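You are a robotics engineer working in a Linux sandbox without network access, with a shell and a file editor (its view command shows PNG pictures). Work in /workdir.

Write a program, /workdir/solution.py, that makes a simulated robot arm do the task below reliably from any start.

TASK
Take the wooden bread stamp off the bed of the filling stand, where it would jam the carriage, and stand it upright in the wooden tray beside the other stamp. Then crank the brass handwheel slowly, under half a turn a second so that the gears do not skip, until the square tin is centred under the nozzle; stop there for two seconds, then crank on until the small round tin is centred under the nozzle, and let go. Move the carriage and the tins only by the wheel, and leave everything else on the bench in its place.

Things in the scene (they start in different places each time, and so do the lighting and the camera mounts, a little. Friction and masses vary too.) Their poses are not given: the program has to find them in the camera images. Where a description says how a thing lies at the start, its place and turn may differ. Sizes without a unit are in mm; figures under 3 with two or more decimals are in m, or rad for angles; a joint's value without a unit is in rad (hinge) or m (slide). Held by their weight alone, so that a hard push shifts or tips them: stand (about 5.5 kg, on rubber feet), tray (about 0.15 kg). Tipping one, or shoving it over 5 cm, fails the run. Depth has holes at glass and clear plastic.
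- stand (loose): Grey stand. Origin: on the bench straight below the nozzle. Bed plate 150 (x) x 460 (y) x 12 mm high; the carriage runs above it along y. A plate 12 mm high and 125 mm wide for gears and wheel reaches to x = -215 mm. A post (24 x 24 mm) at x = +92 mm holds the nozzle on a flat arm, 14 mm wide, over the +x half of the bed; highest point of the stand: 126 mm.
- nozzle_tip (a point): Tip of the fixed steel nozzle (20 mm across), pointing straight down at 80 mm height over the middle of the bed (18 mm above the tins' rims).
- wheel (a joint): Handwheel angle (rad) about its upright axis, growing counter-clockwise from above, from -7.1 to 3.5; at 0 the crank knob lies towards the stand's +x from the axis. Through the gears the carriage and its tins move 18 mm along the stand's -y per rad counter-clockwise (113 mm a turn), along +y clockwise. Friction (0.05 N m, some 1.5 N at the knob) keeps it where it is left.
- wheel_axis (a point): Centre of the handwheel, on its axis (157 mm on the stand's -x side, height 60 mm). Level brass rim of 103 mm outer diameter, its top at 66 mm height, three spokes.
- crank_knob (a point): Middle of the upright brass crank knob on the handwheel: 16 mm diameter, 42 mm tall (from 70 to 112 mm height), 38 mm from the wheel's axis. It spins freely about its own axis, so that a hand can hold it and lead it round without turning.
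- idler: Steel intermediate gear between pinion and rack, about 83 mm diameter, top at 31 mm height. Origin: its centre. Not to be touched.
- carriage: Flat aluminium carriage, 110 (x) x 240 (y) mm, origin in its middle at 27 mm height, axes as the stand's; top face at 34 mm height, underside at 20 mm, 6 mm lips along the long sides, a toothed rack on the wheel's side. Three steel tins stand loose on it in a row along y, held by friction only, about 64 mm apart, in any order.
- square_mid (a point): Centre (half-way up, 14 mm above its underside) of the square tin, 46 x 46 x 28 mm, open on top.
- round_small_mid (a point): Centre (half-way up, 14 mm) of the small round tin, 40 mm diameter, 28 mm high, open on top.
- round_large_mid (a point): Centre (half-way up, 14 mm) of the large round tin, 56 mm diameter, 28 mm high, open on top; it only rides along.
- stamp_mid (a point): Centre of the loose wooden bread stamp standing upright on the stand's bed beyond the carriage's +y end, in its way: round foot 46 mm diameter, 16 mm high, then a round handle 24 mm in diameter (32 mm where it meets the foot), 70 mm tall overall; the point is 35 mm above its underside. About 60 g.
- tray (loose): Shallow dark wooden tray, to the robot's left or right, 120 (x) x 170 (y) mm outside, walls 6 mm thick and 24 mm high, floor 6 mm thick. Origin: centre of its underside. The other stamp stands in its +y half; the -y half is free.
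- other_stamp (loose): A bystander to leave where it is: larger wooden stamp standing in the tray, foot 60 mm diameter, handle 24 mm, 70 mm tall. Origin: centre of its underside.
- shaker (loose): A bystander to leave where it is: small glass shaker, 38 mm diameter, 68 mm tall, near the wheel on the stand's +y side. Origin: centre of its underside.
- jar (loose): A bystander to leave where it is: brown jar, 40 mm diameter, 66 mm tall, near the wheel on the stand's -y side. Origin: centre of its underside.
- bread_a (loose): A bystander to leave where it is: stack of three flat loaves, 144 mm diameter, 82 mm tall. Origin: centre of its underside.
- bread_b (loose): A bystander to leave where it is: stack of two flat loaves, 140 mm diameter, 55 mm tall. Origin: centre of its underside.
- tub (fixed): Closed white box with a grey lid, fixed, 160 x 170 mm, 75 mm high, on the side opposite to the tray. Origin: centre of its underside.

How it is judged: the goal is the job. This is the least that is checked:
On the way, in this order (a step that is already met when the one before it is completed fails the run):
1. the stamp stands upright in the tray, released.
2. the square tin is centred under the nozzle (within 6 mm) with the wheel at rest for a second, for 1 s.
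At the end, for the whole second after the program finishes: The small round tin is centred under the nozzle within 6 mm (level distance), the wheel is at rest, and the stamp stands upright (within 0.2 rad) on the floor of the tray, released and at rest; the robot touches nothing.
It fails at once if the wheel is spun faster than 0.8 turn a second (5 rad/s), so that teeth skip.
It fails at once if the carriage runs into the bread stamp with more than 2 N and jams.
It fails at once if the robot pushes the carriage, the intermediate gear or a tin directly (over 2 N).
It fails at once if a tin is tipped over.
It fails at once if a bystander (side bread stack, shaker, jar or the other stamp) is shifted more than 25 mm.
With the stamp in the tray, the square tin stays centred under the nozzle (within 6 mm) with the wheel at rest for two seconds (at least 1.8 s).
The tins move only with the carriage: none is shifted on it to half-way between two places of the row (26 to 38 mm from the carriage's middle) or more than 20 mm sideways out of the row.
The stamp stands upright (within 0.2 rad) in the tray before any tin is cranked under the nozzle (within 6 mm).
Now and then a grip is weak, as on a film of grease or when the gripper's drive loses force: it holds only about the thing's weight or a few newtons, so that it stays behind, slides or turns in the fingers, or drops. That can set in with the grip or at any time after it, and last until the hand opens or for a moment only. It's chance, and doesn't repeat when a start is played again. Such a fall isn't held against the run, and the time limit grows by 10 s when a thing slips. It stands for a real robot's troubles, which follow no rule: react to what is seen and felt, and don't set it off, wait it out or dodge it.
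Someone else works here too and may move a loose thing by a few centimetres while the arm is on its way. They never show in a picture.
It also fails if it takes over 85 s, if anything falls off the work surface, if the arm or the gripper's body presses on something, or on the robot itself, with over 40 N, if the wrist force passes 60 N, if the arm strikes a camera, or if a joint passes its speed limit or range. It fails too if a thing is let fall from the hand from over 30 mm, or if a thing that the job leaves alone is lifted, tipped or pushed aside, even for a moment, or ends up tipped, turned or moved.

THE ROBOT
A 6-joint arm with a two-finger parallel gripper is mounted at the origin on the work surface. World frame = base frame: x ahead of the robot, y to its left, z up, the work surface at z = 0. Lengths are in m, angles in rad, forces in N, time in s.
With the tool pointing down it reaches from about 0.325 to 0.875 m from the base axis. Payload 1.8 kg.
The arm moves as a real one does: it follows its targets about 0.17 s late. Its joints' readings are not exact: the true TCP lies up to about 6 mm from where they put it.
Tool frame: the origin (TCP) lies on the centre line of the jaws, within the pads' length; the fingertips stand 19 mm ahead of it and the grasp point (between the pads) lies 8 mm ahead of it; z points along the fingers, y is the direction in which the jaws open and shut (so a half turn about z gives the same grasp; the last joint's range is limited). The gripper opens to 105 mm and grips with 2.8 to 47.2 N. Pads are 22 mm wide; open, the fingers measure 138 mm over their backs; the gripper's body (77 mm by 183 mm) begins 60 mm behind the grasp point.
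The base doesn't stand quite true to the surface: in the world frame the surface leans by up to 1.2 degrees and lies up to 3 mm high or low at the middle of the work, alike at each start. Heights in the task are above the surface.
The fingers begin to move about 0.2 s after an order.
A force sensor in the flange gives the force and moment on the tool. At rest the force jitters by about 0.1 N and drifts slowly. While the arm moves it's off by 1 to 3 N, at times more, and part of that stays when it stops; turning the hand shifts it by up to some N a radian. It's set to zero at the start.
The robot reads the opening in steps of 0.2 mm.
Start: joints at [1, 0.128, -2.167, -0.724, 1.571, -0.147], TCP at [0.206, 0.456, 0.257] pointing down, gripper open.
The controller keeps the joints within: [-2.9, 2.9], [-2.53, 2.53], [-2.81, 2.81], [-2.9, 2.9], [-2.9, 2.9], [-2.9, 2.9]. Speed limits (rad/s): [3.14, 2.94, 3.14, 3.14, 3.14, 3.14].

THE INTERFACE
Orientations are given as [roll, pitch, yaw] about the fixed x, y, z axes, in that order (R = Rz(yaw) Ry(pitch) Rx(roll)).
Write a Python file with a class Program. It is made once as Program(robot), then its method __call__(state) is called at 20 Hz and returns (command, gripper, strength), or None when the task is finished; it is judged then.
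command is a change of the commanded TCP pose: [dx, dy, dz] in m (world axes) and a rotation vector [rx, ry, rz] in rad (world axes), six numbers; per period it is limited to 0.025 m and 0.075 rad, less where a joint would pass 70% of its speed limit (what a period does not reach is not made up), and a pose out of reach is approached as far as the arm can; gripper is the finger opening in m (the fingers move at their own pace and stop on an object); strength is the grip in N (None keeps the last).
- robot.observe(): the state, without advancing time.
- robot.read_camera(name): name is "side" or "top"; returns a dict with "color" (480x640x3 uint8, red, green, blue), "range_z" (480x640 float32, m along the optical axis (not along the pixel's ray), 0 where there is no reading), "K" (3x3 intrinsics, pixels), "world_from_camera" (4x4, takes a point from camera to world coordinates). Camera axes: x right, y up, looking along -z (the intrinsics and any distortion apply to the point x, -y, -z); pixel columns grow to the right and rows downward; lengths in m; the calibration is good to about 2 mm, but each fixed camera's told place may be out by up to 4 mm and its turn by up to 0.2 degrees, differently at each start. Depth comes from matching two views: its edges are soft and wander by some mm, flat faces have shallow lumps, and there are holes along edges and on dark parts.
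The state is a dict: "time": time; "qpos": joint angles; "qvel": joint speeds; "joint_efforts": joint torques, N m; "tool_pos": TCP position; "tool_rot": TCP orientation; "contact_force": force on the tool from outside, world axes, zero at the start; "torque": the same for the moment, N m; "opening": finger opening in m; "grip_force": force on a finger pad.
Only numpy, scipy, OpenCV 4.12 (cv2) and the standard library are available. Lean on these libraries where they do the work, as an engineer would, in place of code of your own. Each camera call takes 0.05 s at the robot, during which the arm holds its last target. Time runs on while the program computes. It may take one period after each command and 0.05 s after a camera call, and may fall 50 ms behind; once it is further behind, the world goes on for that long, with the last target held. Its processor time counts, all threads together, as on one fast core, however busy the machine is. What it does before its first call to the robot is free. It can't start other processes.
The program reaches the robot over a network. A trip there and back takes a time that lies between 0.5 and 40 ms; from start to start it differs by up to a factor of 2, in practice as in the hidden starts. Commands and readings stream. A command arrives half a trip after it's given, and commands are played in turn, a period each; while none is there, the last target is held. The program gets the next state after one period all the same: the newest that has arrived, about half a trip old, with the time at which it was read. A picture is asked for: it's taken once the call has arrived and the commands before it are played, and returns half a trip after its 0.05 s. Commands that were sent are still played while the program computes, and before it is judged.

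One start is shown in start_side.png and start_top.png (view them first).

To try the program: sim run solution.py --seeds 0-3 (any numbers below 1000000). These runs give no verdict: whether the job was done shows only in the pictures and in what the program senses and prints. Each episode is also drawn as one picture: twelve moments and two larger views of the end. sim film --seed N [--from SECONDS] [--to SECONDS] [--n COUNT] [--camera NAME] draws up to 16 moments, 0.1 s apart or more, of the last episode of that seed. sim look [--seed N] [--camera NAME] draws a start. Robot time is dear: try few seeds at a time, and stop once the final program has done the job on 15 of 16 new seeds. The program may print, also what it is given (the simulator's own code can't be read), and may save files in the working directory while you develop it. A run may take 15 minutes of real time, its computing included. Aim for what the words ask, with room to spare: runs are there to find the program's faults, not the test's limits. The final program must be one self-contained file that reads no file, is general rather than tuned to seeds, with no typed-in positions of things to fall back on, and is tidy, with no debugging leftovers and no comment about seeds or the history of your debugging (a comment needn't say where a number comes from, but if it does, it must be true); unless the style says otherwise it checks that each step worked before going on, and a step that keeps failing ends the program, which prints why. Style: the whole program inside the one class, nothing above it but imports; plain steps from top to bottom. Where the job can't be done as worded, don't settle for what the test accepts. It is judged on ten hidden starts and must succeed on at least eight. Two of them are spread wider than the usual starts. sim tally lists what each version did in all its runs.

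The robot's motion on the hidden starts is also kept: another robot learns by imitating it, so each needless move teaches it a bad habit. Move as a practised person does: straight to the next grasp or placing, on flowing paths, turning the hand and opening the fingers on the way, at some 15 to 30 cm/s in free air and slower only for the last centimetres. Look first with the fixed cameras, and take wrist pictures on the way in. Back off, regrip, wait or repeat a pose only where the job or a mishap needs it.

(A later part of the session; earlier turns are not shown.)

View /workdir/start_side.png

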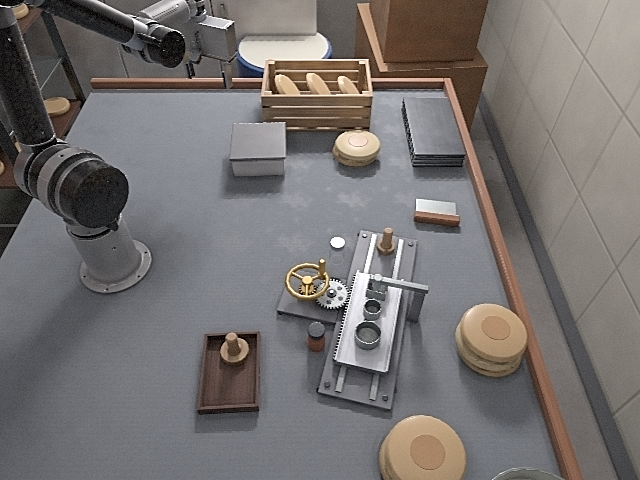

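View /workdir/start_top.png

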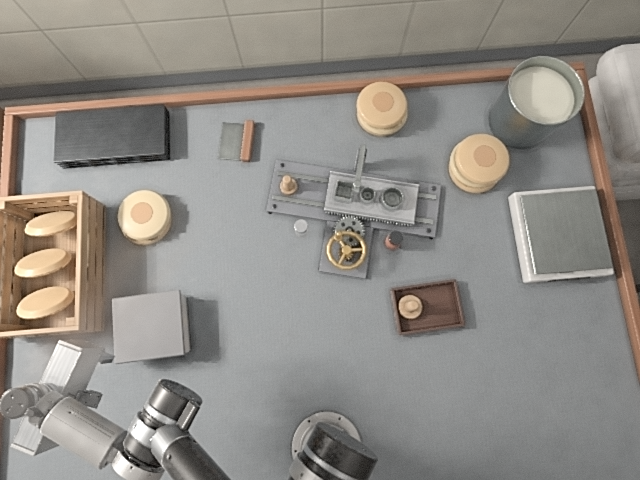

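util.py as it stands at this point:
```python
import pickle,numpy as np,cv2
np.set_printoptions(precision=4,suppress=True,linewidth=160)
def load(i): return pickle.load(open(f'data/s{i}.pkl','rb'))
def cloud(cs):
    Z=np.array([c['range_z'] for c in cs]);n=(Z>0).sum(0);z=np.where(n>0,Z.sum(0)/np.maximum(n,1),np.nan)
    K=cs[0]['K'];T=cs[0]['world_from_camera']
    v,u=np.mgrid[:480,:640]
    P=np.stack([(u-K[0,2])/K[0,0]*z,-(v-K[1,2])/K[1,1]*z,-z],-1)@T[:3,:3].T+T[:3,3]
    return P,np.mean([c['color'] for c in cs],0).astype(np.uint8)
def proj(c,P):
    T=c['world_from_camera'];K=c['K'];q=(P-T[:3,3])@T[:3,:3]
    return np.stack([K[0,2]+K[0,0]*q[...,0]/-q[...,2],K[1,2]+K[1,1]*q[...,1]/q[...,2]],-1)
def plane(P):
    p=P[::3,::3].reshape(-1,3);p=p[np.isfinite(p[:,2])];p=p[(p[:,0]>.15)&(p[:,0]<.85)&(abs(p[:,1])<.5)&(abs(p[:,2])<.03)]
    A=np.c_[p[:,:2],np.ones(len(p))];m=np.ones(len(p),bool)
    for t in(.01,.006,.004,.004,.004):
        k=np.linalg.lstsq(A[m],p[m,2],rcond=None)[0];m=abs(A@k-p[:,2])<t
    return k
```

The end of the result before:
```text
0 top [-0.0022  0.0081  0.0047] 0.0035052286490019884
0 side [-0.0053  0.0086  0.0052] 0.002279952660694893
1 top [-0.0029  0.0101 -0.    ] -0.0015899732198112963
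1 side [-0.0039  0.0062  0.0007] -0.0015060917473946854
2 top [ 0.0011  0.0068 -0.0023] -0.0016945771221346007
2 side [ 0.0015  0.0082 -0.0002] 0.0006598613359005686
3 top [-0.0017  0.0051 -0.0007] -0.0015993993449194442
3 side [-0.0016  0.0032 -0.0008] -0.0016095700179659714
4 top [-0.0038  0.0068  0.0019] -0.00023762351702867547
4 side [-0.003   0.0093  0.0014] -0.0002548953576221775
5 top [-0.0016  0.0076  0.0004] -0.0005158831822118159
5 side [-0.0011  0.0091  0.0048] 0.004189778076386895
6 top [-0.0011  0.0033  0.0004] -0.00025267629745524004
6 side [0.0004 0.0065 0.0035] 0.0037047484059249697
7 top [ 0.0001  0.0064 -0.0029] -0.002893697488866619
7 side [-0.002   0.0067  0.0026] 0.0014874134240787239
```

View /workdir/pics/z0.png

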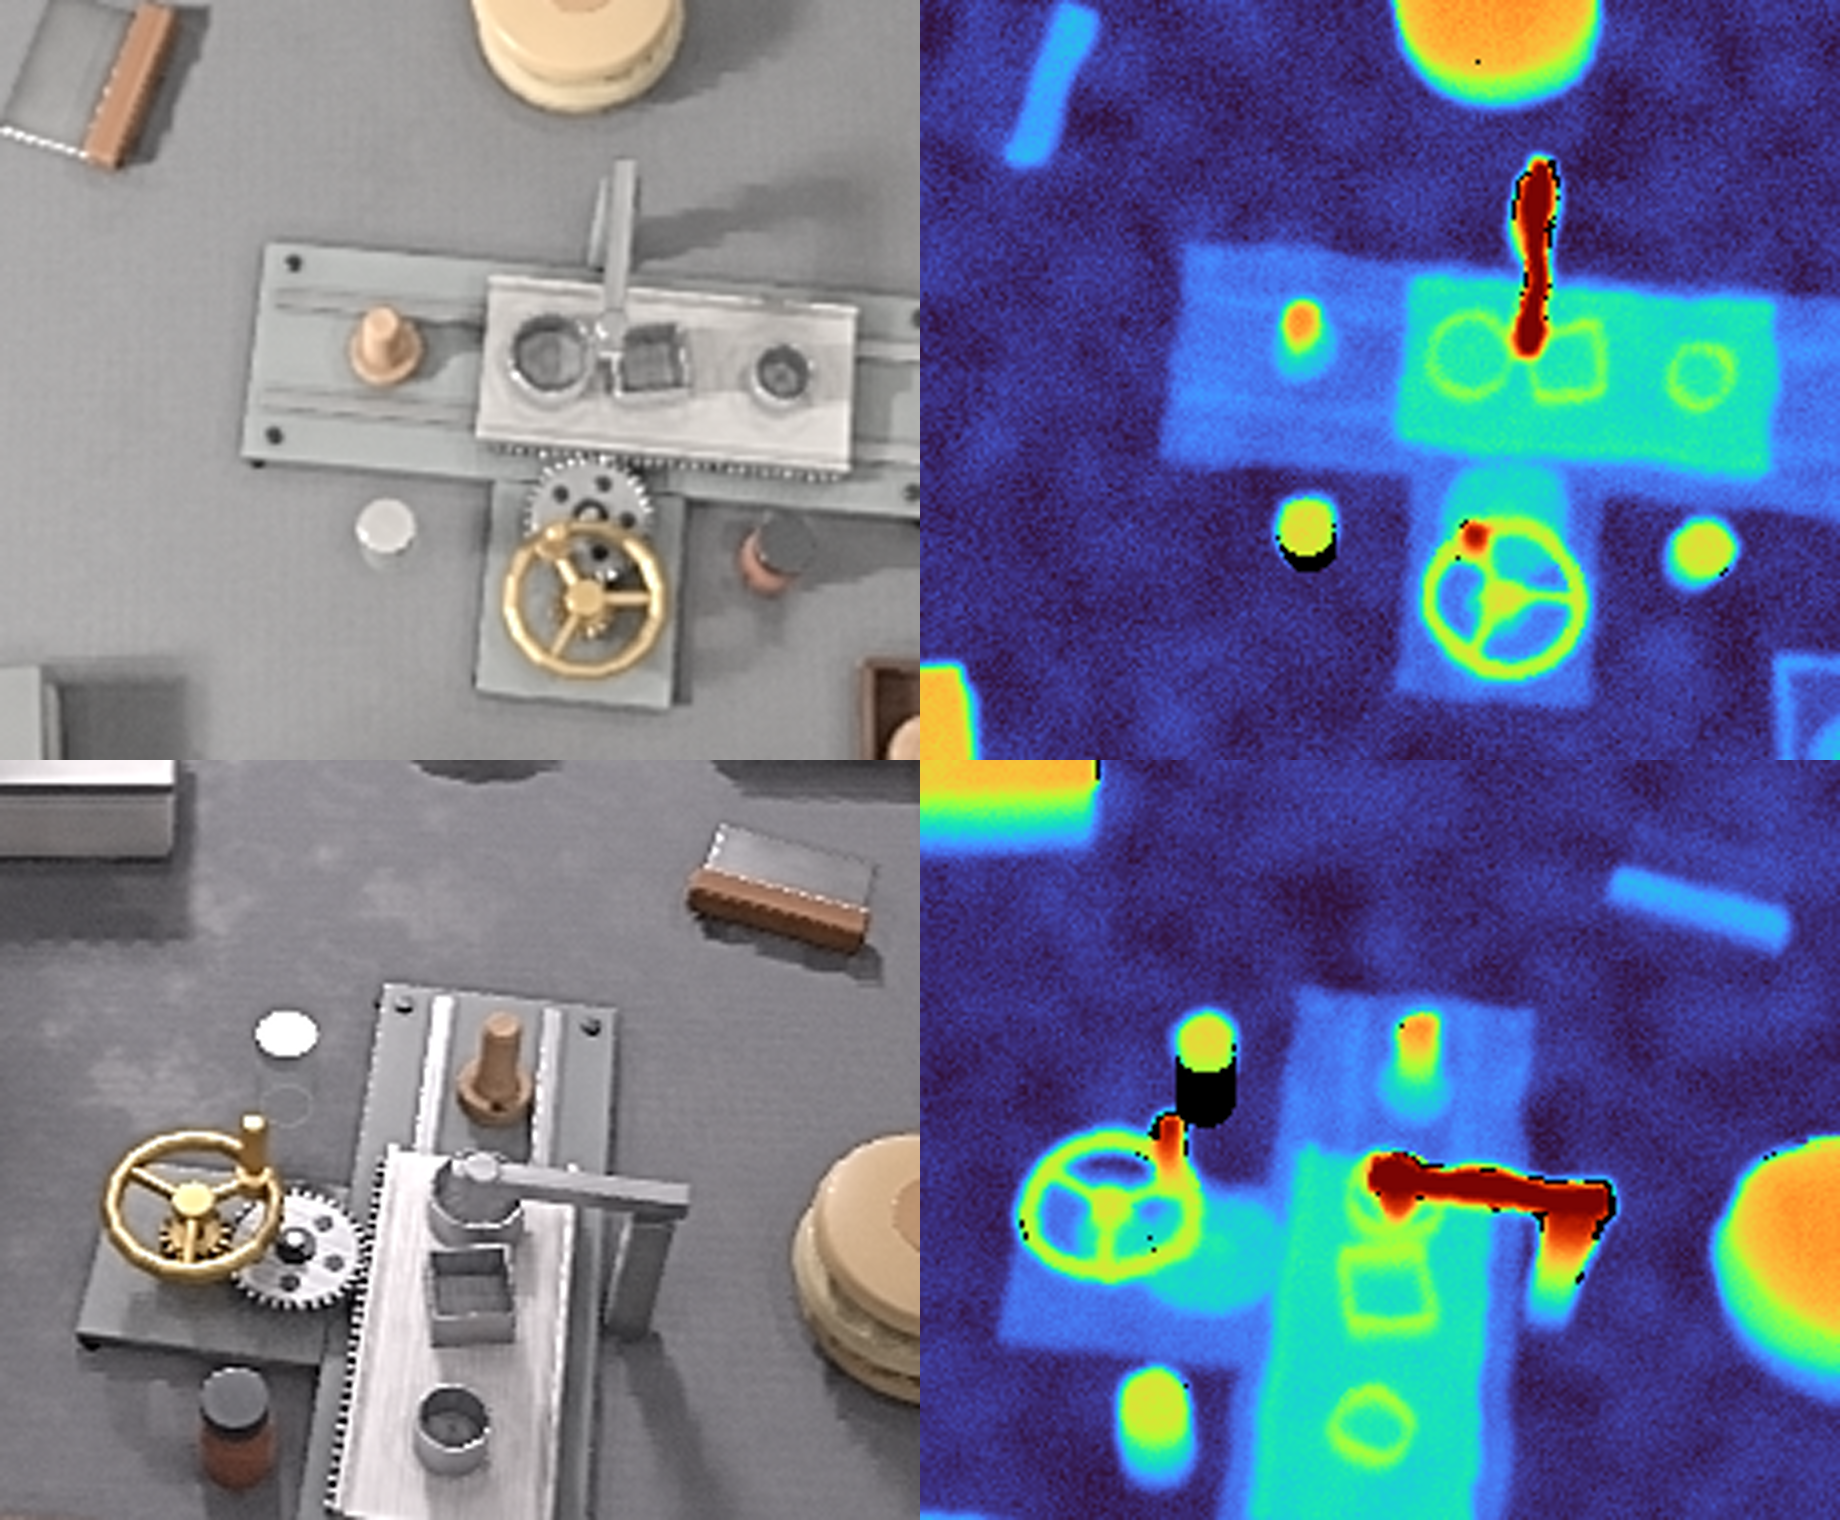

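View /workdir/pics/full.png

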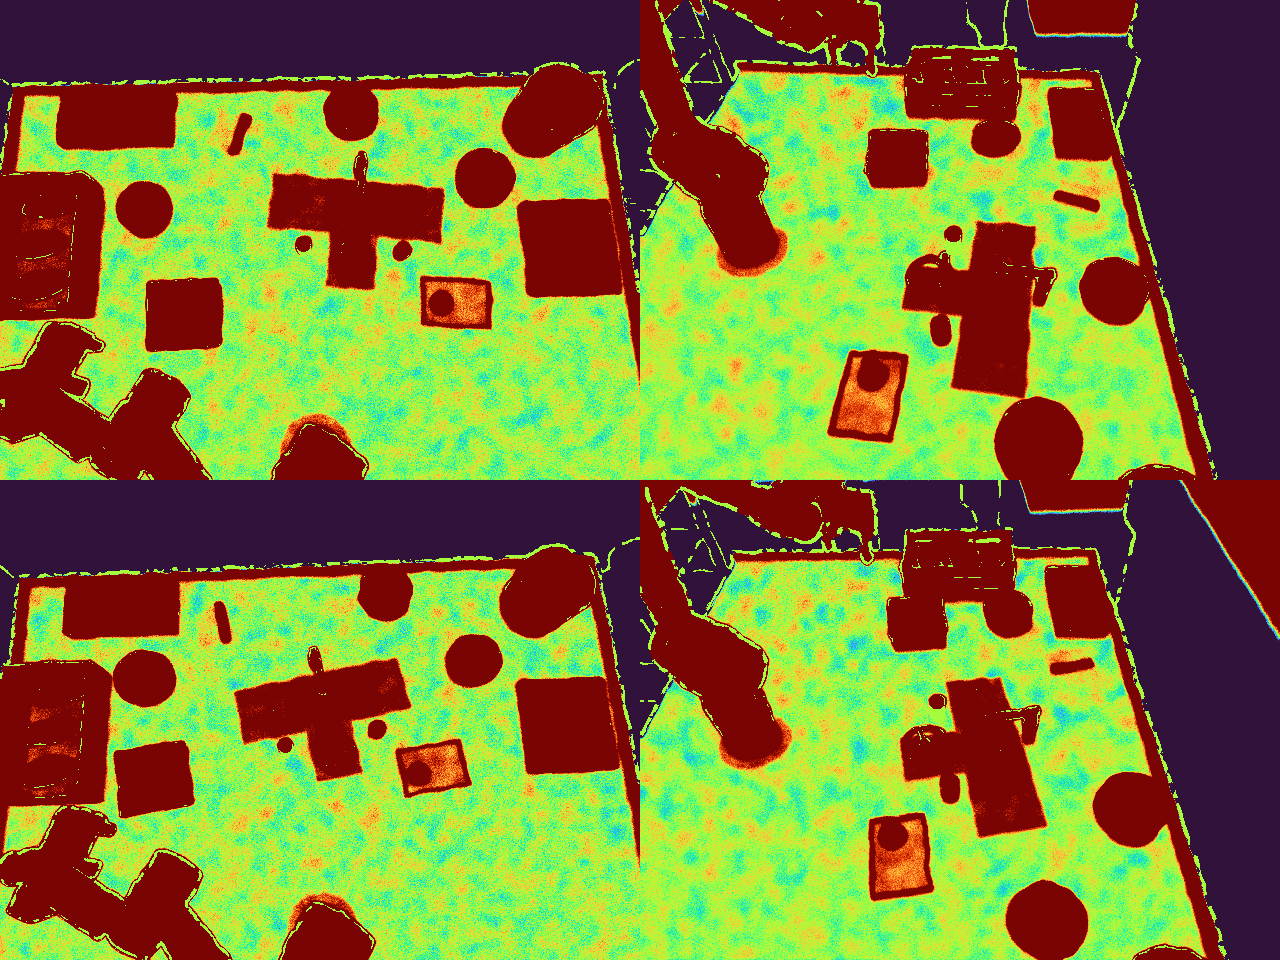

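```bash
cd /workdir; cat > p1.py <<'E'
from util import *
from scipy import ndimage as ni, optimize as op
def view(cs):
    P,col=cloud(cs);k=plane(P);h=(P[...,2]-P[...,0]*k[0]-P[...,1]*k[1]-k[2]).astype(np.float32)
    c=col.astype(np.float32)
    return dict(c=cs[0],k=k,h=np.nan_to_num(h),col=col,gray=c.mean(2),warm=(c[...,0]-c[...,2])/(c[...,0]+20),yel=(c[...,1]-c[...,2])/(c[...,1]+20))
def samp(v,key,x,y,z,f=(0,0,0)):
    c,s=np.cos(f[2]),np.sin(f[2]);X=f[0]+c*x-s*y;Y=f[1]+s*x+c*y;k=v['k']
    uv=proj(v['c'],np.stack(np.broadcast_arrays(X,Y,z+k[0]*X+k[1]*Y+k[2]),-1)).astype(np.float32)
    if uv.ndim==2: return cv2.remap(v[key],uv[None],None,cv2.INTER_CUBIC)[0]
    return cv2.remap(v[key],uv,None,cv2.INTER_CUBIC)
def wheel(v):
    x,y=np.mgrid[.25:.85:.002,-.45:.45:.002]
    m=np.clip(samp(v,'yel',x,y,.06)/.25,0,1)*(abs(samp(v,'h',x,y,.06)-.06)<.02)
    r=np.hypot(*np.mgrid[-31:32,-31:32])*.002
    a=abs(r-.046)<.004;b=(abs(r-.058)<.003)|(abs(r-.031)<.005)
    s=cv2.filter2D(m.astype(np.float32),-1,a/a.sum()-b/b.sum());i=s.argmax();p=np.array([x.flat[i],y.flat[i]])
    t=np.linspace(0,2*np.pi,90,endpoint=False);rr=np.array([.042,.046,.05])[:,None]
    f=lambda p:-np.clip(samp(v,'yel',p[0]+rr*np.cos(t),p[1]+rr*np.sin(t),.06),0,.3).mean()
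    p=op.minimize(f,p,method='Nelder-Mead',options=dict(initial_simplex=[p,p+[.002,0],p+[0,.002]])).x
    return p,s.max()
def yaw(v,w):
    x,y=np.mgrid[-.1:.1:.004,-.25:.25:.004];T=np.where((abs(x)<.075)&(abs(y)<.23),1,-1)
    A=np.arange(-1,1,.005)
    return A[np.argmax([(np.clip(samp(v,'h',x+.157,y,.012,(*w,a)),0,.012)*T).sum() for a in A])]
if __name__=='__main__':
  rows=[];big=[]
  for i in range(8):
    d=load(i);r=[]
    for n in('top','side'):
        v=view(d[n][:1]);w,s=wheel(v);a=yaw(v,w);print(i,n,w,s,a)
        x,y=np.mgrid[.06:-.06:-.0005,.1:-.18:-.0005]
        r.append(samp(v,'col',x+.157,y,.062,(*w,a))[...,::-1])
        r.append(cv2.applyColorMap(np.clip((samp(v,'h',x+.157,y,.062,(*w,a))-.025)/.045*255,0,255).astype(np.uint8),cv2.COLORMAP_TURBO)[:,40:-80])
        if i in(0,4):
            x,y=np.mgrid[.13:-.23:-.0006,.25:-.25:-.0006];big.append(samp(v,'col',x+.157,y,.012,(*w,a))[...,::-1])
    rows.append(np.hstack(r))
  cv2.imwrite('pics/o.png',np.vstack(rows));cv2.imwrite('pics/b.png',np.vstack([np.hstack(big[:2]),np.hstack(big[2:])]))
E
python3 p1.py
```

View /workdir/pics/o.png

View /workdir/pics/b.png

```text
0 top [ 0.4511 -0.1024] 0.56573886 -0.11499999999999921
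0 side [ 0.4469 -0.1069] 0.70526206 -0.10999999999999921
1 top [ 0.4244 -0.045 ] 0.56226236 0.17000000000000104
1 side [ 0.4273 -0.0538] 0.58989495 0.17000000000000104
2 top [0.473  0.0083] 0.5477862 0.030000000000000915
2 side [0.4699 0.0069] 0.72466326 0.040000000000000924
3 top [ 0.4695 -0.0703] 0.60416883 -0.02999999999999914
3 side [ 0.4684 -0.0714] 0.6930509 -0.01999999999999913
4 top [0.4683 0.046 ] 0.5932019 0.4550000000000014
4 side [0.4689 0.0444] 0.50111926 0.4600000000000013
5 top [0.4727 0.1416] 0.6398686 -0.2249999999999993
5 side [0.4713 0.1374] 0.66577935 -0.2099999999999993
6 top [ 0.4979 -0.0773] 0.5179898 -0.1049999999999992
6 side [ 0.5011 -0.0773] 0.6763983 -0.11499999999999921
7 top [0.4348 0.0973] 0.52305675 0.31000000000000116
7 side [0.432  0.0943] 0.5930749 0.30500000000000105
```

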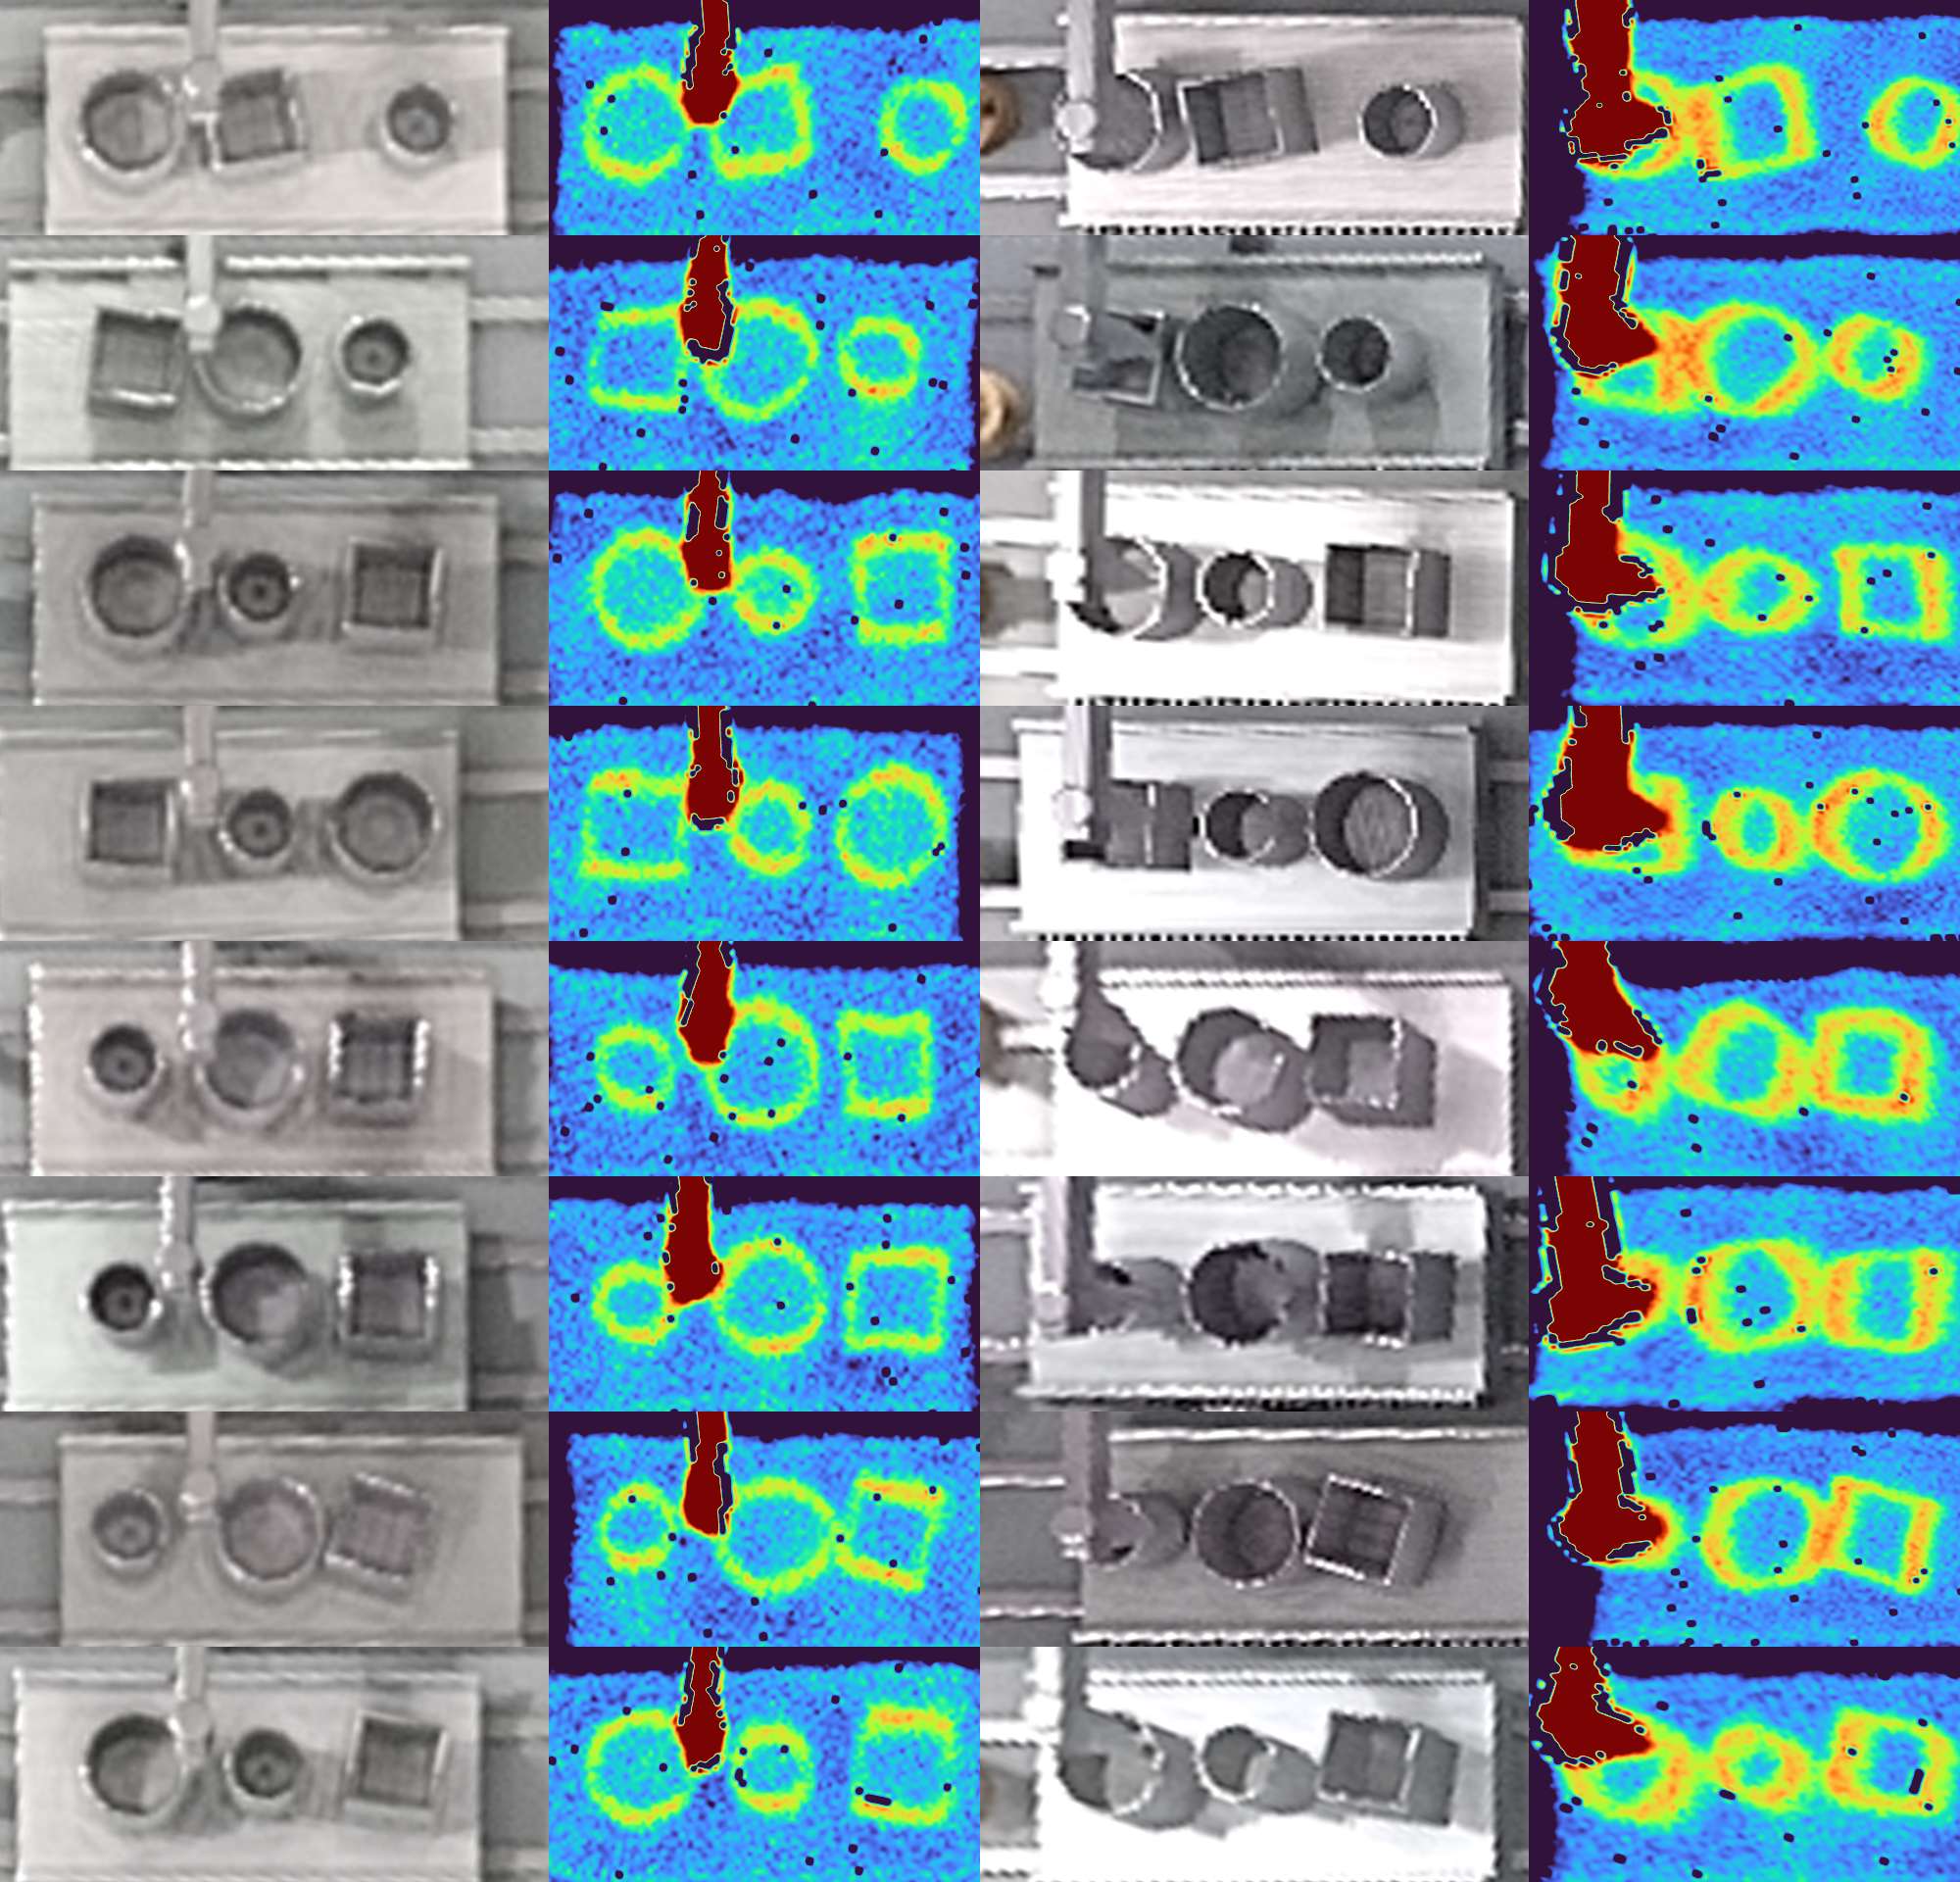

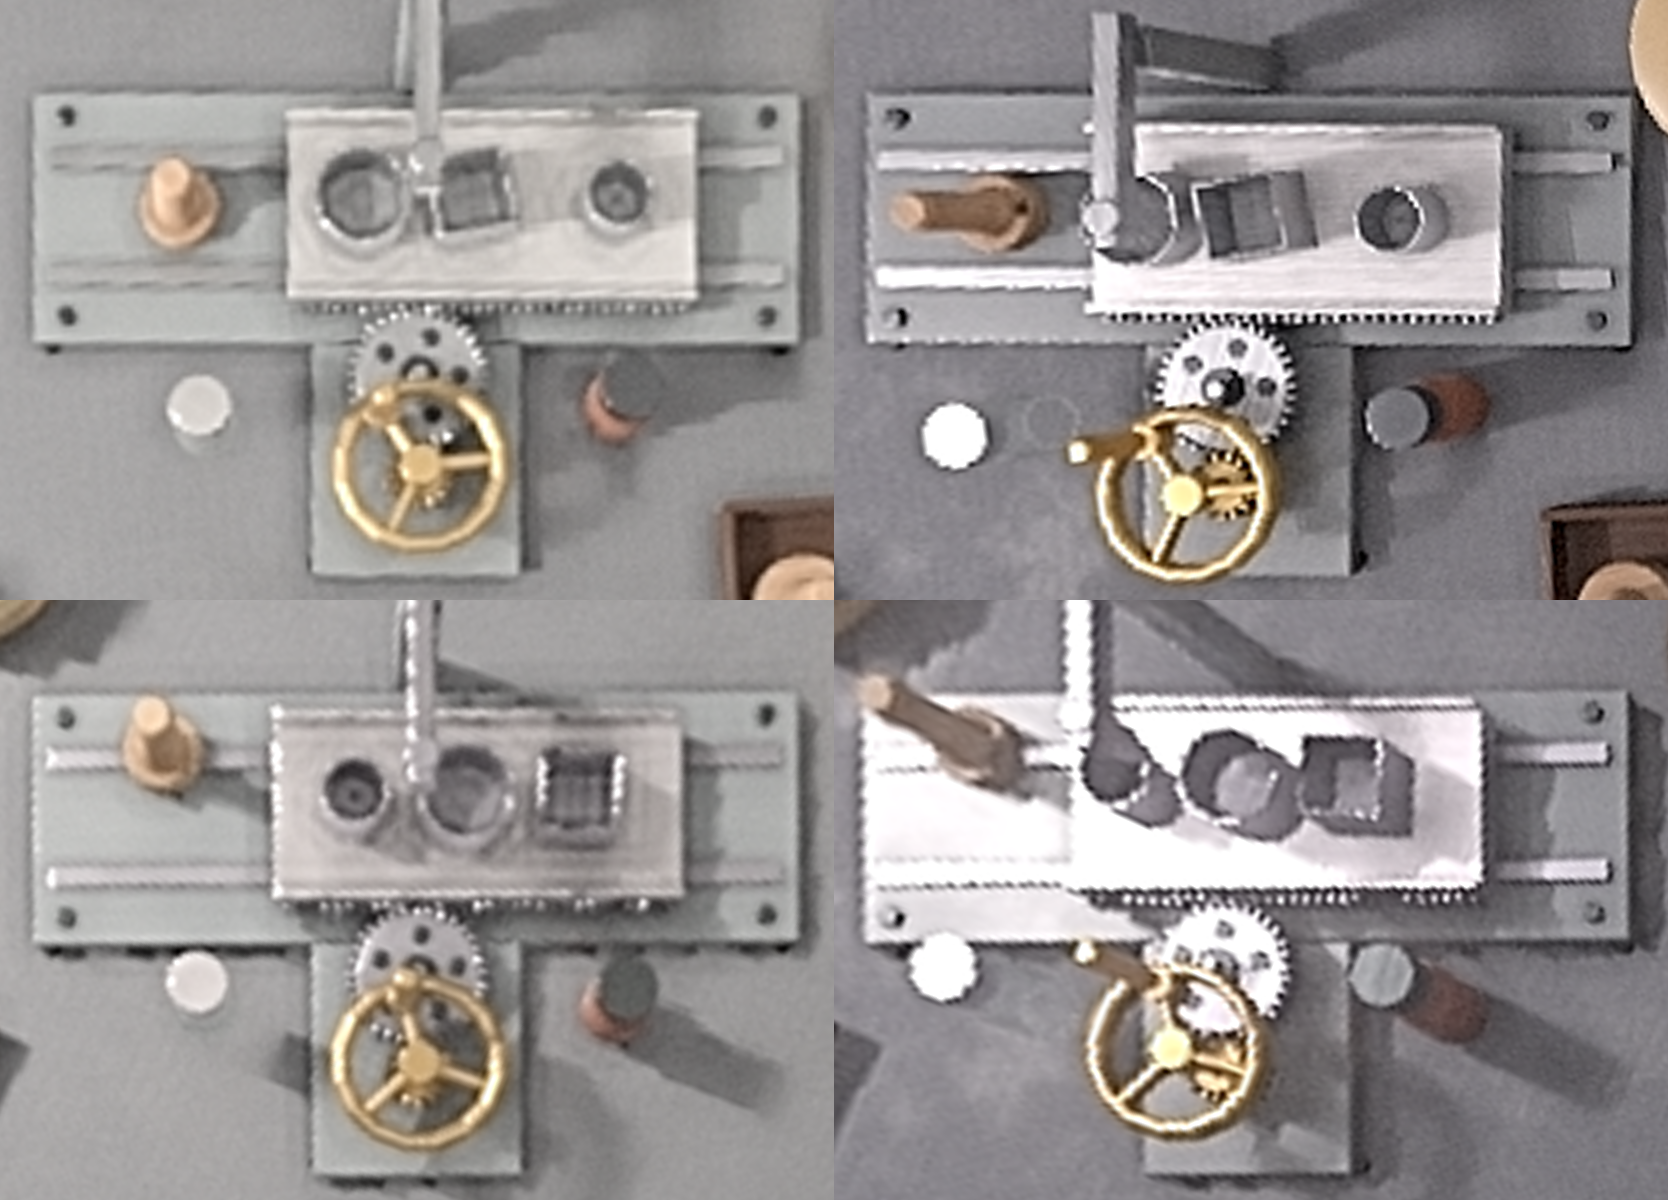

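```bash
cd /workdir; cat > vision_part.py <<'E'
    # ------------------------------------------------------------------ pictures

    def look(self, name):
        """Take a picture and turn it into layers: height over the bench, grey, wood and brass."""
        shot = self.robot.read_camera(name)
        K, T, depth = shot["K"], shot["world_from_camera"], shot["range_z"]
        valid = (depth > 0).astype(np.float32)
        depth = np.where(depth > 0, depth, cv2.blur(depth, (3, 3)) / (cv2.blur(valid, (3, 3)) + 1e-6))
        colour = shot["color"].astype(np.float32)
        if name not in self.cameras:
            self.cameras[name] = self.survey_camera(K, T, depth, colour)
        view = dict(self.cameras[name], depth=depth)
        red, green, blue = (c * g for c, g in zip(cv2.split(colour), view["balance"]))
        view["height"] = np.where(depth > 0.1, view["eye"][2] + view["rays"][..., 2] * depth, 0)
        view["grey"] = np.log(red + green + blue + 30)
        view["wood"] = np.clip(((red - blue) / (red + 20) - 0.06) / 0.18, 0, 1)
        view["brass"] = np.clip(((green - blue) / (green + 20) - 0.03) / 0.27, 0, 1)
        return view

    @staticmethod
    def survey_camera(K, T, depth, colour):
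        """Fit the bench's plane and colour. Views measure x, y in the world and z from that plane."""
        row, col = np.mgrid[:depth.shape[0], :depth.shape[1]]
        pixels = np.dstack([col, row, np.ones_like(col)]).astype(np.float32)
        to_ray = T[:3, :3] @ np.diag([1, -1, -1]) @ np.linalg.inv(K)
        p = (pixels[::4, ::4] @ to_ray.T * depth[::4, ::4, None] + T[:3, 3]).reshape(-1, 3)
        near = (abs(p[:, 0] - 0.5) < 0.35) & (abs(p[:, 1]) < 0.5) & (abs(p[:, 2]) < 0.03)
        A, bench = np.c_[p[:, :2], np.ones(len(p))], near
        for tolerance in (0.01, 0.006, 0.004, 0.004, 0.004):
            plane = np.linalg.lstsq(A[bench], p[bench, 2], rcond=None)[0]
            bench = near & (abs(A @ plane - p[:, 2]) < tolerance)
        tint = np.median(colour[::4, ::4].reshape(-1, 3)[bench], axis=0)
        level = np.array([[1, 0, 0], [0, 1, 0], [-plane[0], -plane[1], 1]])
        return dict(plane=plane, balance=tint.mean() / tint, to_pixel=np.linalg.inv(level @ to_ray),
                    eye=(level @ T[:3, 3] - [0, 0, plane[2]]).astype(np.float32),
                    rays=cv2.transform(pixels, level @ to_ray))

    @staticmethod
    def sample(view, layer, xy, z):
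        """Read a layer where the points (xy complex, z over the bench) appear in the picture."""
        xy, z = np.broadcast_arrays(xy, z)
        p = np.stack([xy.real, xy.imag, z], -1).astype(np.float32) - view["eye"]
        q = cv2.transform(p.reshape(-1, xy.shape[-1], 3), view["to_pixel"])
        found = cv2.remap(view[layer], q[..., 0] / q[..., 2], q[..., 1] / q[..., 2], cv2.INTER_LINEAR)
        return found.reshape(xy.shape)

    @staticmethod
    def points(view, mask):
        return view["eye"] + view["rays"][mask] * view["depth"][mask, None]

    @staticmethod
    def grid(centre, half, step):
        side = np.arange(-round(half / step), round(half / step) + 1) * step
        return centre + side[:, None] + 1j * side

    def best_place(self, score, guess, reach):
        """Coarse-to-fine search for the place around the guess with the best score."""
        for half, step in ((reach, 0.003), (0.003, 0.0005)):
            places = self.grid(guess, half, step).reshape(-1, 1)
            scores = score(places)
            guess = places[scores.argmax(), 0]
        return guess, scores.max()

    @staticmethod
    def circle(radius, count=32):
        """Points and outward normals of a circle."""
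        normals = np.exp(2j * np.pi * np.arange(count) / count)
        return radius * normals, normals

    @staticmethod
    def rectangle(half_x, half_y, heading, count=8):
        """Points and outward normals of a rectangle."""
        t = np.linspace(-0.85, 0.85, count)
        half = np.r_[half_x + 1j * half_y * t, half_x * t + 1j * half_y]
        return np.r_[half, -half] * heading, np.repeat([1, 1j, -1, -1j], count) * heading

    def contrast(self, view, layer, places, outline, bottom, top):
        """How sharply a layer falls off across the silhouette of an upright prism at each place."""
        edge, normals = outline
        sight = places.mean() - complex(*view["eye"][:2])
        z = np.where((normals / sight).real > 0, top, bottom)
        count = int((top - bottom) * abs(sight) / view["eye"][2] / 0.003)
        flanks = np.repeat([(edge / sight).imag.argmin(), (edge / sight).imag.argmax()], count)
        edge, normals = np.r_[edge, edge[flanks]], np.r_[normals, normals[flanks]]
        z = np.r_[z, np.tile(np.linspace(bottom, top, count), 2)]
        inside, outside = (self.sample(view, layer, places + edge + d * normals, z) for d in (-0.003, 0.003))
        return (inside - outside).mean(-1)

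    # ------------------------------------------------------------------ finding things

    def find_wheel(self, view, guess=None, reach=0.006):
        """Centre of the brass rim, or None."""
        if guess is None:
            area = self.grid(0.55, 0.45, 0.003)
            rim = self.sample(view, "brass", area, 0.06) * (abs(self.sample(view, "height", area, 0.06) - 0.06) < 0.02)
            r = abs(self.grid(0, 0.063, 0.003))
            on, off = abs(r - 0.046) < 0.004, (abs(r - 0.058) < 0.003) | (abs(r - 0.031) < 0.005)
            guess = area.flat[cv2.filter2D(rim, -1, on / on.sum() - off / off.sum()).argmax()]
        ring = self.circle(1, 60)[0]

        def score(places):
            return sum(weight * self.sample(view, "brass", places + r * ring, 0.06).mean(-1)
                       for r, weight in ((0.037, -0.5), (0.043, 0.5), (0.049, 0.5), (0.055, -0.5)))
        centre, quality = self.best_place(score, guess, reach)
        return centre if quality > 0.2 else None

    def find_heading(self, views, wheels):
        """The stand's +x direction: roughly from the bed's outline, finely from its four dark bolts."""
        x, y = np.mgrid[-0.1:0.1:0.008, -0.25:0.25:0.008].reshape(2, -1)
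        bed = np.where((abs(x) < 0.075) & (abs(y) < 0.23), 1, -1)
        turns = np.exp(1j * np.arange(-1.6, 1.6, 0.02))[:, None]
        height = self.sample(views[0], "height", wheels[0] + (x + self.WHEEL_OFFSET + 1j * y) * turns, 0.012)
        turns = turns[(np.clip(height, 0, 0.012) @ bed).argmax()] * np.exp(1j * np.arange(-0.05, 0.05, 0.001))[:, None]
        bolts = (self.WHEEL_OFFSET + np.array([0.06 + 0.21j, 0.06 - 0.21j, -0.06 + 0.21j, -0.06 - 0.21j])) * turns
        ring = self.circle(1, 12)[0]
        score = sum(weight * self.sample(view, "grey", wheel + bolts[..., None] + r * ring, 0.014).mean((1, 2))
                    for view, wheel in zip(views, wheels) for r, weight in ((0.003, -1), (0.008, 1)))
        return turns[score.argmax(), 0]

    def find_knob(self, views, wheels):
        """World angle of the knob about the wheel's axis, or None. It stands on one of the spokes."""
        angles = np.arange(-np.pi, np.pi, 0.02)[:, None]
        z, score = np.linspace(0.085, 0.108, 6), 0
        for view, wheel in zip(views, wheels):
            knob = wheel + self.CRANK * np.exp(1j * angles)
            tall = abs(self.sample(view, "height", knob, z) - z - 0.008) < 0.018
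            score = score + (self.sample(view, "brass", knob, z) * tall).mean(-1)
        score = ndimage.gaussian_filter1d(score, 5, mode="wrap")
        if score.max() < 0.35:
            return None
        angles = angles[score.argmax()] + np.arange(-0.4, 0.4, 0.005)[:, None]
        spokes = np.outer(self.circle(1, 3)[0], np.linspace(0.018, 0.034, 8)).ravel() * np.exp(1j * angles)
        score = sum(self.sample(view, "brass", wheel + spokes, 0.06).mean(-1) for view, wheel in zip(views, wheels))
        return angles[ndimage.gaussian_filter1d(score, 12).argmax(), 0]

    def rim_score(self, view, centres, outline):
        """How much a tin's rim shows at each centre: a ridge in height, and darker inside."""
        edge, normals = outline
        height = [self.sample(view, "height", centres + edge + d * normals, self.RIM_Z) for d in (-0.008, 0, 0.007)]
        grey = [self.sample(view, "grey", centres + edge + d * normals, self.RIM_Z) for d in (-0.003, 0)]
        clear = np.max(height, axis=0) < 0.072
        inner, rim, outer = np.clip((np.array(height) - 0.034) / 0.02, 0, 1)
        score = rim - 0.6 * inner - 0.4 * outer + np.tanh(4 * (grey[1] - grey[0]))
        return (score * clear).sum(-1) / (0.75 * clear.sum(-1) + 0.25 * len(edge))

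    def find_tins(self, views, wheels):
        """For each tin its y from the nozzle along the stand, and its rim's outline; or None."""
        shapes = {"square": [self.rectangle(0.0225, 0.0225, self.heading * np.exp(1j * a))
                             for a in np.arange(-8, 8) * np.pi / 32],
                  "small": [self.circle(0.0195)], "large": [self.circle(0.0275)]}
        ys = np.arange(-0.18, 0.18, 0.002)

        def score(places, outline):
            return sum(weight * self.rim_score(view, wheel + (self.WHEEL_OFFSET + places) * self.heading, outline)
                       for view, wheel, weight in zip(views, wheels, (0.65, 0.35)))
        options = []
        for outlines in shapes.values():
            scores = np.array([score(1j * ys[:, None], outline) for outline in outlines])
            best = scores.max(0)
            peaks = np.flatnonzero(best == ndimage.maximum_filter1d(best, 15))
            options.append([(best[i], ys[i], outlines[scores[:, i].argmax()])
                            for i in peaks[np.argsort(-best[peaks])[:5]]])
        rows = [row for row in itertools.product(*options) if np.diff(sorted(t[1] for t in row)).min() > 0.04]
        row = max(rows, key=lambda row: sum(t[0] for t in row), default=None)
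        if row is None or min(t[0] for t in row) < 0.3:
            return None
        return {name: (self.best_place(lambda p: score(p, outline), 1j * y, 0.003)[0].imag, outline)
                for name, (_, y, outline) in zip(shapes, row)}

    def find_travel(self, view, wheel, guess, reach):
        """How far the row of tins has gone along the stand's y since the first look, or None."""
        travels = guess + np.arange(-reach, reach, 0.0005)[:, None]
        score = sum(self.rim_score(view, wheel + (self.WHEEL_OFFSET + 1j * (y + travels)) * self.heading, outline)
                    for y, outline in self.tins.values())
        return travels[score.argmax(), 0] if score.max() > 0.9 else None

    def find_upright_stamp(self, view, guess, reach, base, foot=0.023):
        """Centre of a stamp that stands upright with its underside at the given height, or None."""
        cap = self.circle(0.006, 6)[0]

        def score(places):
            top = abs(self.sample(view, "height", places + cap, base + 0.07) - base - 0.068) < 0.012
            return (self.contrast(view, "wood", places, self.circle(foot, 24), base, base + 0.016)
                    + self.contrast(view, "wood", places, self.circle(0.012, 16), base + 0.03, base + 0.07)
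                    ) * (top.mean(-1) > 0.4)
        centre, quality = self.best_place(score, guess, reach)
        self.q = quality
        return centre if quality > 0.6 else None

    def find_tray(self, view, guess=None):
        """The tray's centre and its x direction, or None."""
        if guess is None:
            area = self.grid(0.45, 0.65, 0.005)
            low = self.sample(view, "wood", area, 0.015) * (self.sample(view, "height", area, 0.015) < 0.032)
            best = -np.inf
            for heading in np.exp(1j * np.arange(-8, 8) * np.pi / 16):
                cell = self.grid(0, 0.125, 0.005) / heading
                gap = np.maximum(abs(cell.real) - 0.06, abs(cell.imag) - 0.085)
                on, off = gap < 0, abs(gap - 0.012) < 0.008
                match = cv2.filter2D(low, -1, on / on.sum() - off / off.sum())
                if match.max() > best:
                    best, guess = match.max(), (area.flat[match.argmax()], heading)
        centre, heading = guess

        def score(places, heading):
            return self.contrast(view, "wood", places, self.rectangle(0.06, 0.085, heading, 12), 0, 0.024)
        for reach, swing in ((0.06, 0.3), (0.012, 0.1), (0.003, 0.03)):
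            centre, quality = self.best_place(lambda p: score(p, heading), centre, reach)
            heading = max(heading * np.exp(1j * np.linspace(-swing, swing, 13)),
                          key=lambda h: score(np.array([[centre]]), h)[0])
        self.q = quality
        return (centre, heading) if quality > 0.3 else None
E
cat > t1.py <<'E'
from util import *
import time,itertools,sys
from scipy import ndimage
cv2.setNumThreads(1)
exec("class P:\n    WHEEL_OFFSET=.157;CRANK=.038;RIM_Z=.062\n"+open('vision_part.py').read())
class R:
    def read_camera(s,n): return d[n][fr]
f=lambda c:'None' if c is None else '(%.1f %.1f)'%(c.real*1e3,c.imag*1e3)
for i in range(8):
  d=load(i)
  for fr in (0,1):
    p=P();p.robot=R();p.cameras={};t=time.process_time();T=[]
    def tk():
        global t;T.append(round(time.process_time()-t,3));t=time.process_time()
    V=[p.look('top'),p.look('side')];tk();W=[p.find_wheel(v) for v in V];tk();p.heading=p.find_heading(V,W);tk()
    k=p.find_knob(V,W);tk();p.tins=p.find_tins(V,W);tk()
    print(i,'dW',f(W[1]-W[0]),'yaw',np.angle([p.heading,p.find_heading(V[:1],W[:1]),p.find_heading(V[1:],W[1:])]),'knob',np.array([k,p.find_knob(V[:1],W[:1]),p.find_knob(V[1:],W[1:])])-np.angle(p.heading),{n:round(v[0]*1e3,1).item() for n,v in p.tins.items()},'trav',np.array([p.find_travel(v,w,0,.15) for v,w in zip(V,W)])*1e3)
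    s='   '
    for v,w in zip(V,W):
        tk();a=p.find_upright_stamp(v,w+(.157+.16j)*p.heading,.08,.012);tk();s+=f(a and (a-w)/p.heading-.157)+'%.2f '%p.q
        c,h=p.find_tray(v);tk();s+='tray'+f(c-w+W[0])+'%.3f %.2f '%(np.angle(h),p.q)
        o=p.find_upright_stamp(v,c,.06,.006,.03);s+=f(o and (o-c)/h)+'%.2f | '%p.q
    print(s)
print(T)
E
OMP_NUM_THREADS=1 python3 t1.py
```

```text
0 dW (-5.5 -3.5) yaw [-0.111 -0.108 -0.112] knob [0.6244 0.7144 0.5994] {'square': -25.5, 'small': -110.5, 'large': 37.0} trav [0.  0.5]
   (3.5 142.3)0.87 tray(349.0 -362.0)-0.067 0.65 None0.10 | (3.2 144.8)1.19 tray(350.0 -359.0)-0.083 0.75 None0.08 | 
0 dW (-5.0 -3.0) yaw [-0.111 -0.108 -0.113] knob [0.6344 0.7094 0.6194] {'square': -26.0, 'small': -111.0, 'large': 36.5} trav [ 0.  -0.5]
   (3.0 141.7)0.87 tray(349.0 -362.0)-0.067 0.66 None0.07 | (2.8 144.2)1.19 tray(350.0 -360.5)-0.077 0.74 None0.08 | 
1 dW (9.0 -7.0) yaw [0.182 0.183 0.18 ] knob [-0.3536 -0.4386 -0.2636] {'square': 30.5, 'small': -94.0, 'large': -31.5} trav [2. 0.]
   (-17.3 140.3)0.78 tray(378.0 -298.5)0.136 0.47 None0.11 | (-22.3 141.2)1.05 tray(372.0 -297.0)0.146 0.56 None0.21 | 
1 dW (9.0 -7.5) yaw [0.179 0.182 0.172] knob [-0.3556 -0.4306 -0.2606] {'square': 31.0, 'small': -93.5, 'large': -30.0} trav [0. 0.]
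   (-17.7 140.8)0.78 tray(377.5 -298.5)0.141 0.47 None0.11 | (-22.6 141.7)1.06 tray(372.5 -296.5)0.141 0.55 None0.22 | 
2 dW (-3.5 3.0) yaw [0.034 0.038 0.026] knob [0.2244 0.2594 0.1994] {'square': -95.0, 'small': -28.0, 'large': 35.5} trav [0. 0.]
   (0.7 165.0)0.79 tray(477.5 352.5)0.246 0.49 None0.12 | (1.2 165.0)1.20 tray(475.5 346.5)0.196 0.30 None0.46 | 
2 dW (-3.0 3.0) yaw [0.035 0.038 0.026] knob [0.2134 0.2434 0.1984] {'square': -95.0, 'small': -28.5, 'large': 35.0} trav [ 0.  -0.5]
   (2.7 164.9)0.79 tray(477.5 353.0)0.230 0.49 None0.10 | (1.1 164.0)1.18 tray(475.0 350.5)0.218 0.34 None0.43 | 
3 dW (-0.5 -2.5) yaw [-0.027 -0.028 -0.024] knob [-0.8746 -0.6646 -0.8646] {'square': 34.5, 'small': -32.5, 'large': -95.5} trav [-0.5  3. ]
   (-24.7 166.8)0.76 tray(351.0 277.0)0.067 0.57 None0.17 | (-24.8 171.8)1.10 tray(354.0 282.0)0.048 0.42 None0.40 | 
3 dW (-0.5 -2.5) yaw [-0.026 -0.028 -0.024] knob [-0.8756 -0.6656 -0.8656] {'square': 34.0, 'small': -32.5, 'large': -95.5} trav [-0.5  3. ]
   (-24.7 166.9)0.76 tray(351.0 277.5)0.072 0.58 None0.15 | (-24.4 173.9)1.14 tray(353.5 282.0)0.060 0.43 None0.39 | 
4 dW (0.5 -2.0) yaw [0.464 0.46  0.468] knob [0.2094 0.3544 0.1844] {'square': -92.0, 'small': 38.0, 'large': -27.0} trav [-0.5  2. ]
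Traceback (most recent call last):
  File "/workdir/t1.py", line 21, in <module>
    c,h=p.find_tray(v);tk();s+='tray'+f(c-w+W[0])+'%.3f %.2f '%(np.angle(h),p.q)
    ^^^
TypeError: cannot unpack non-iterable NoneType object
```

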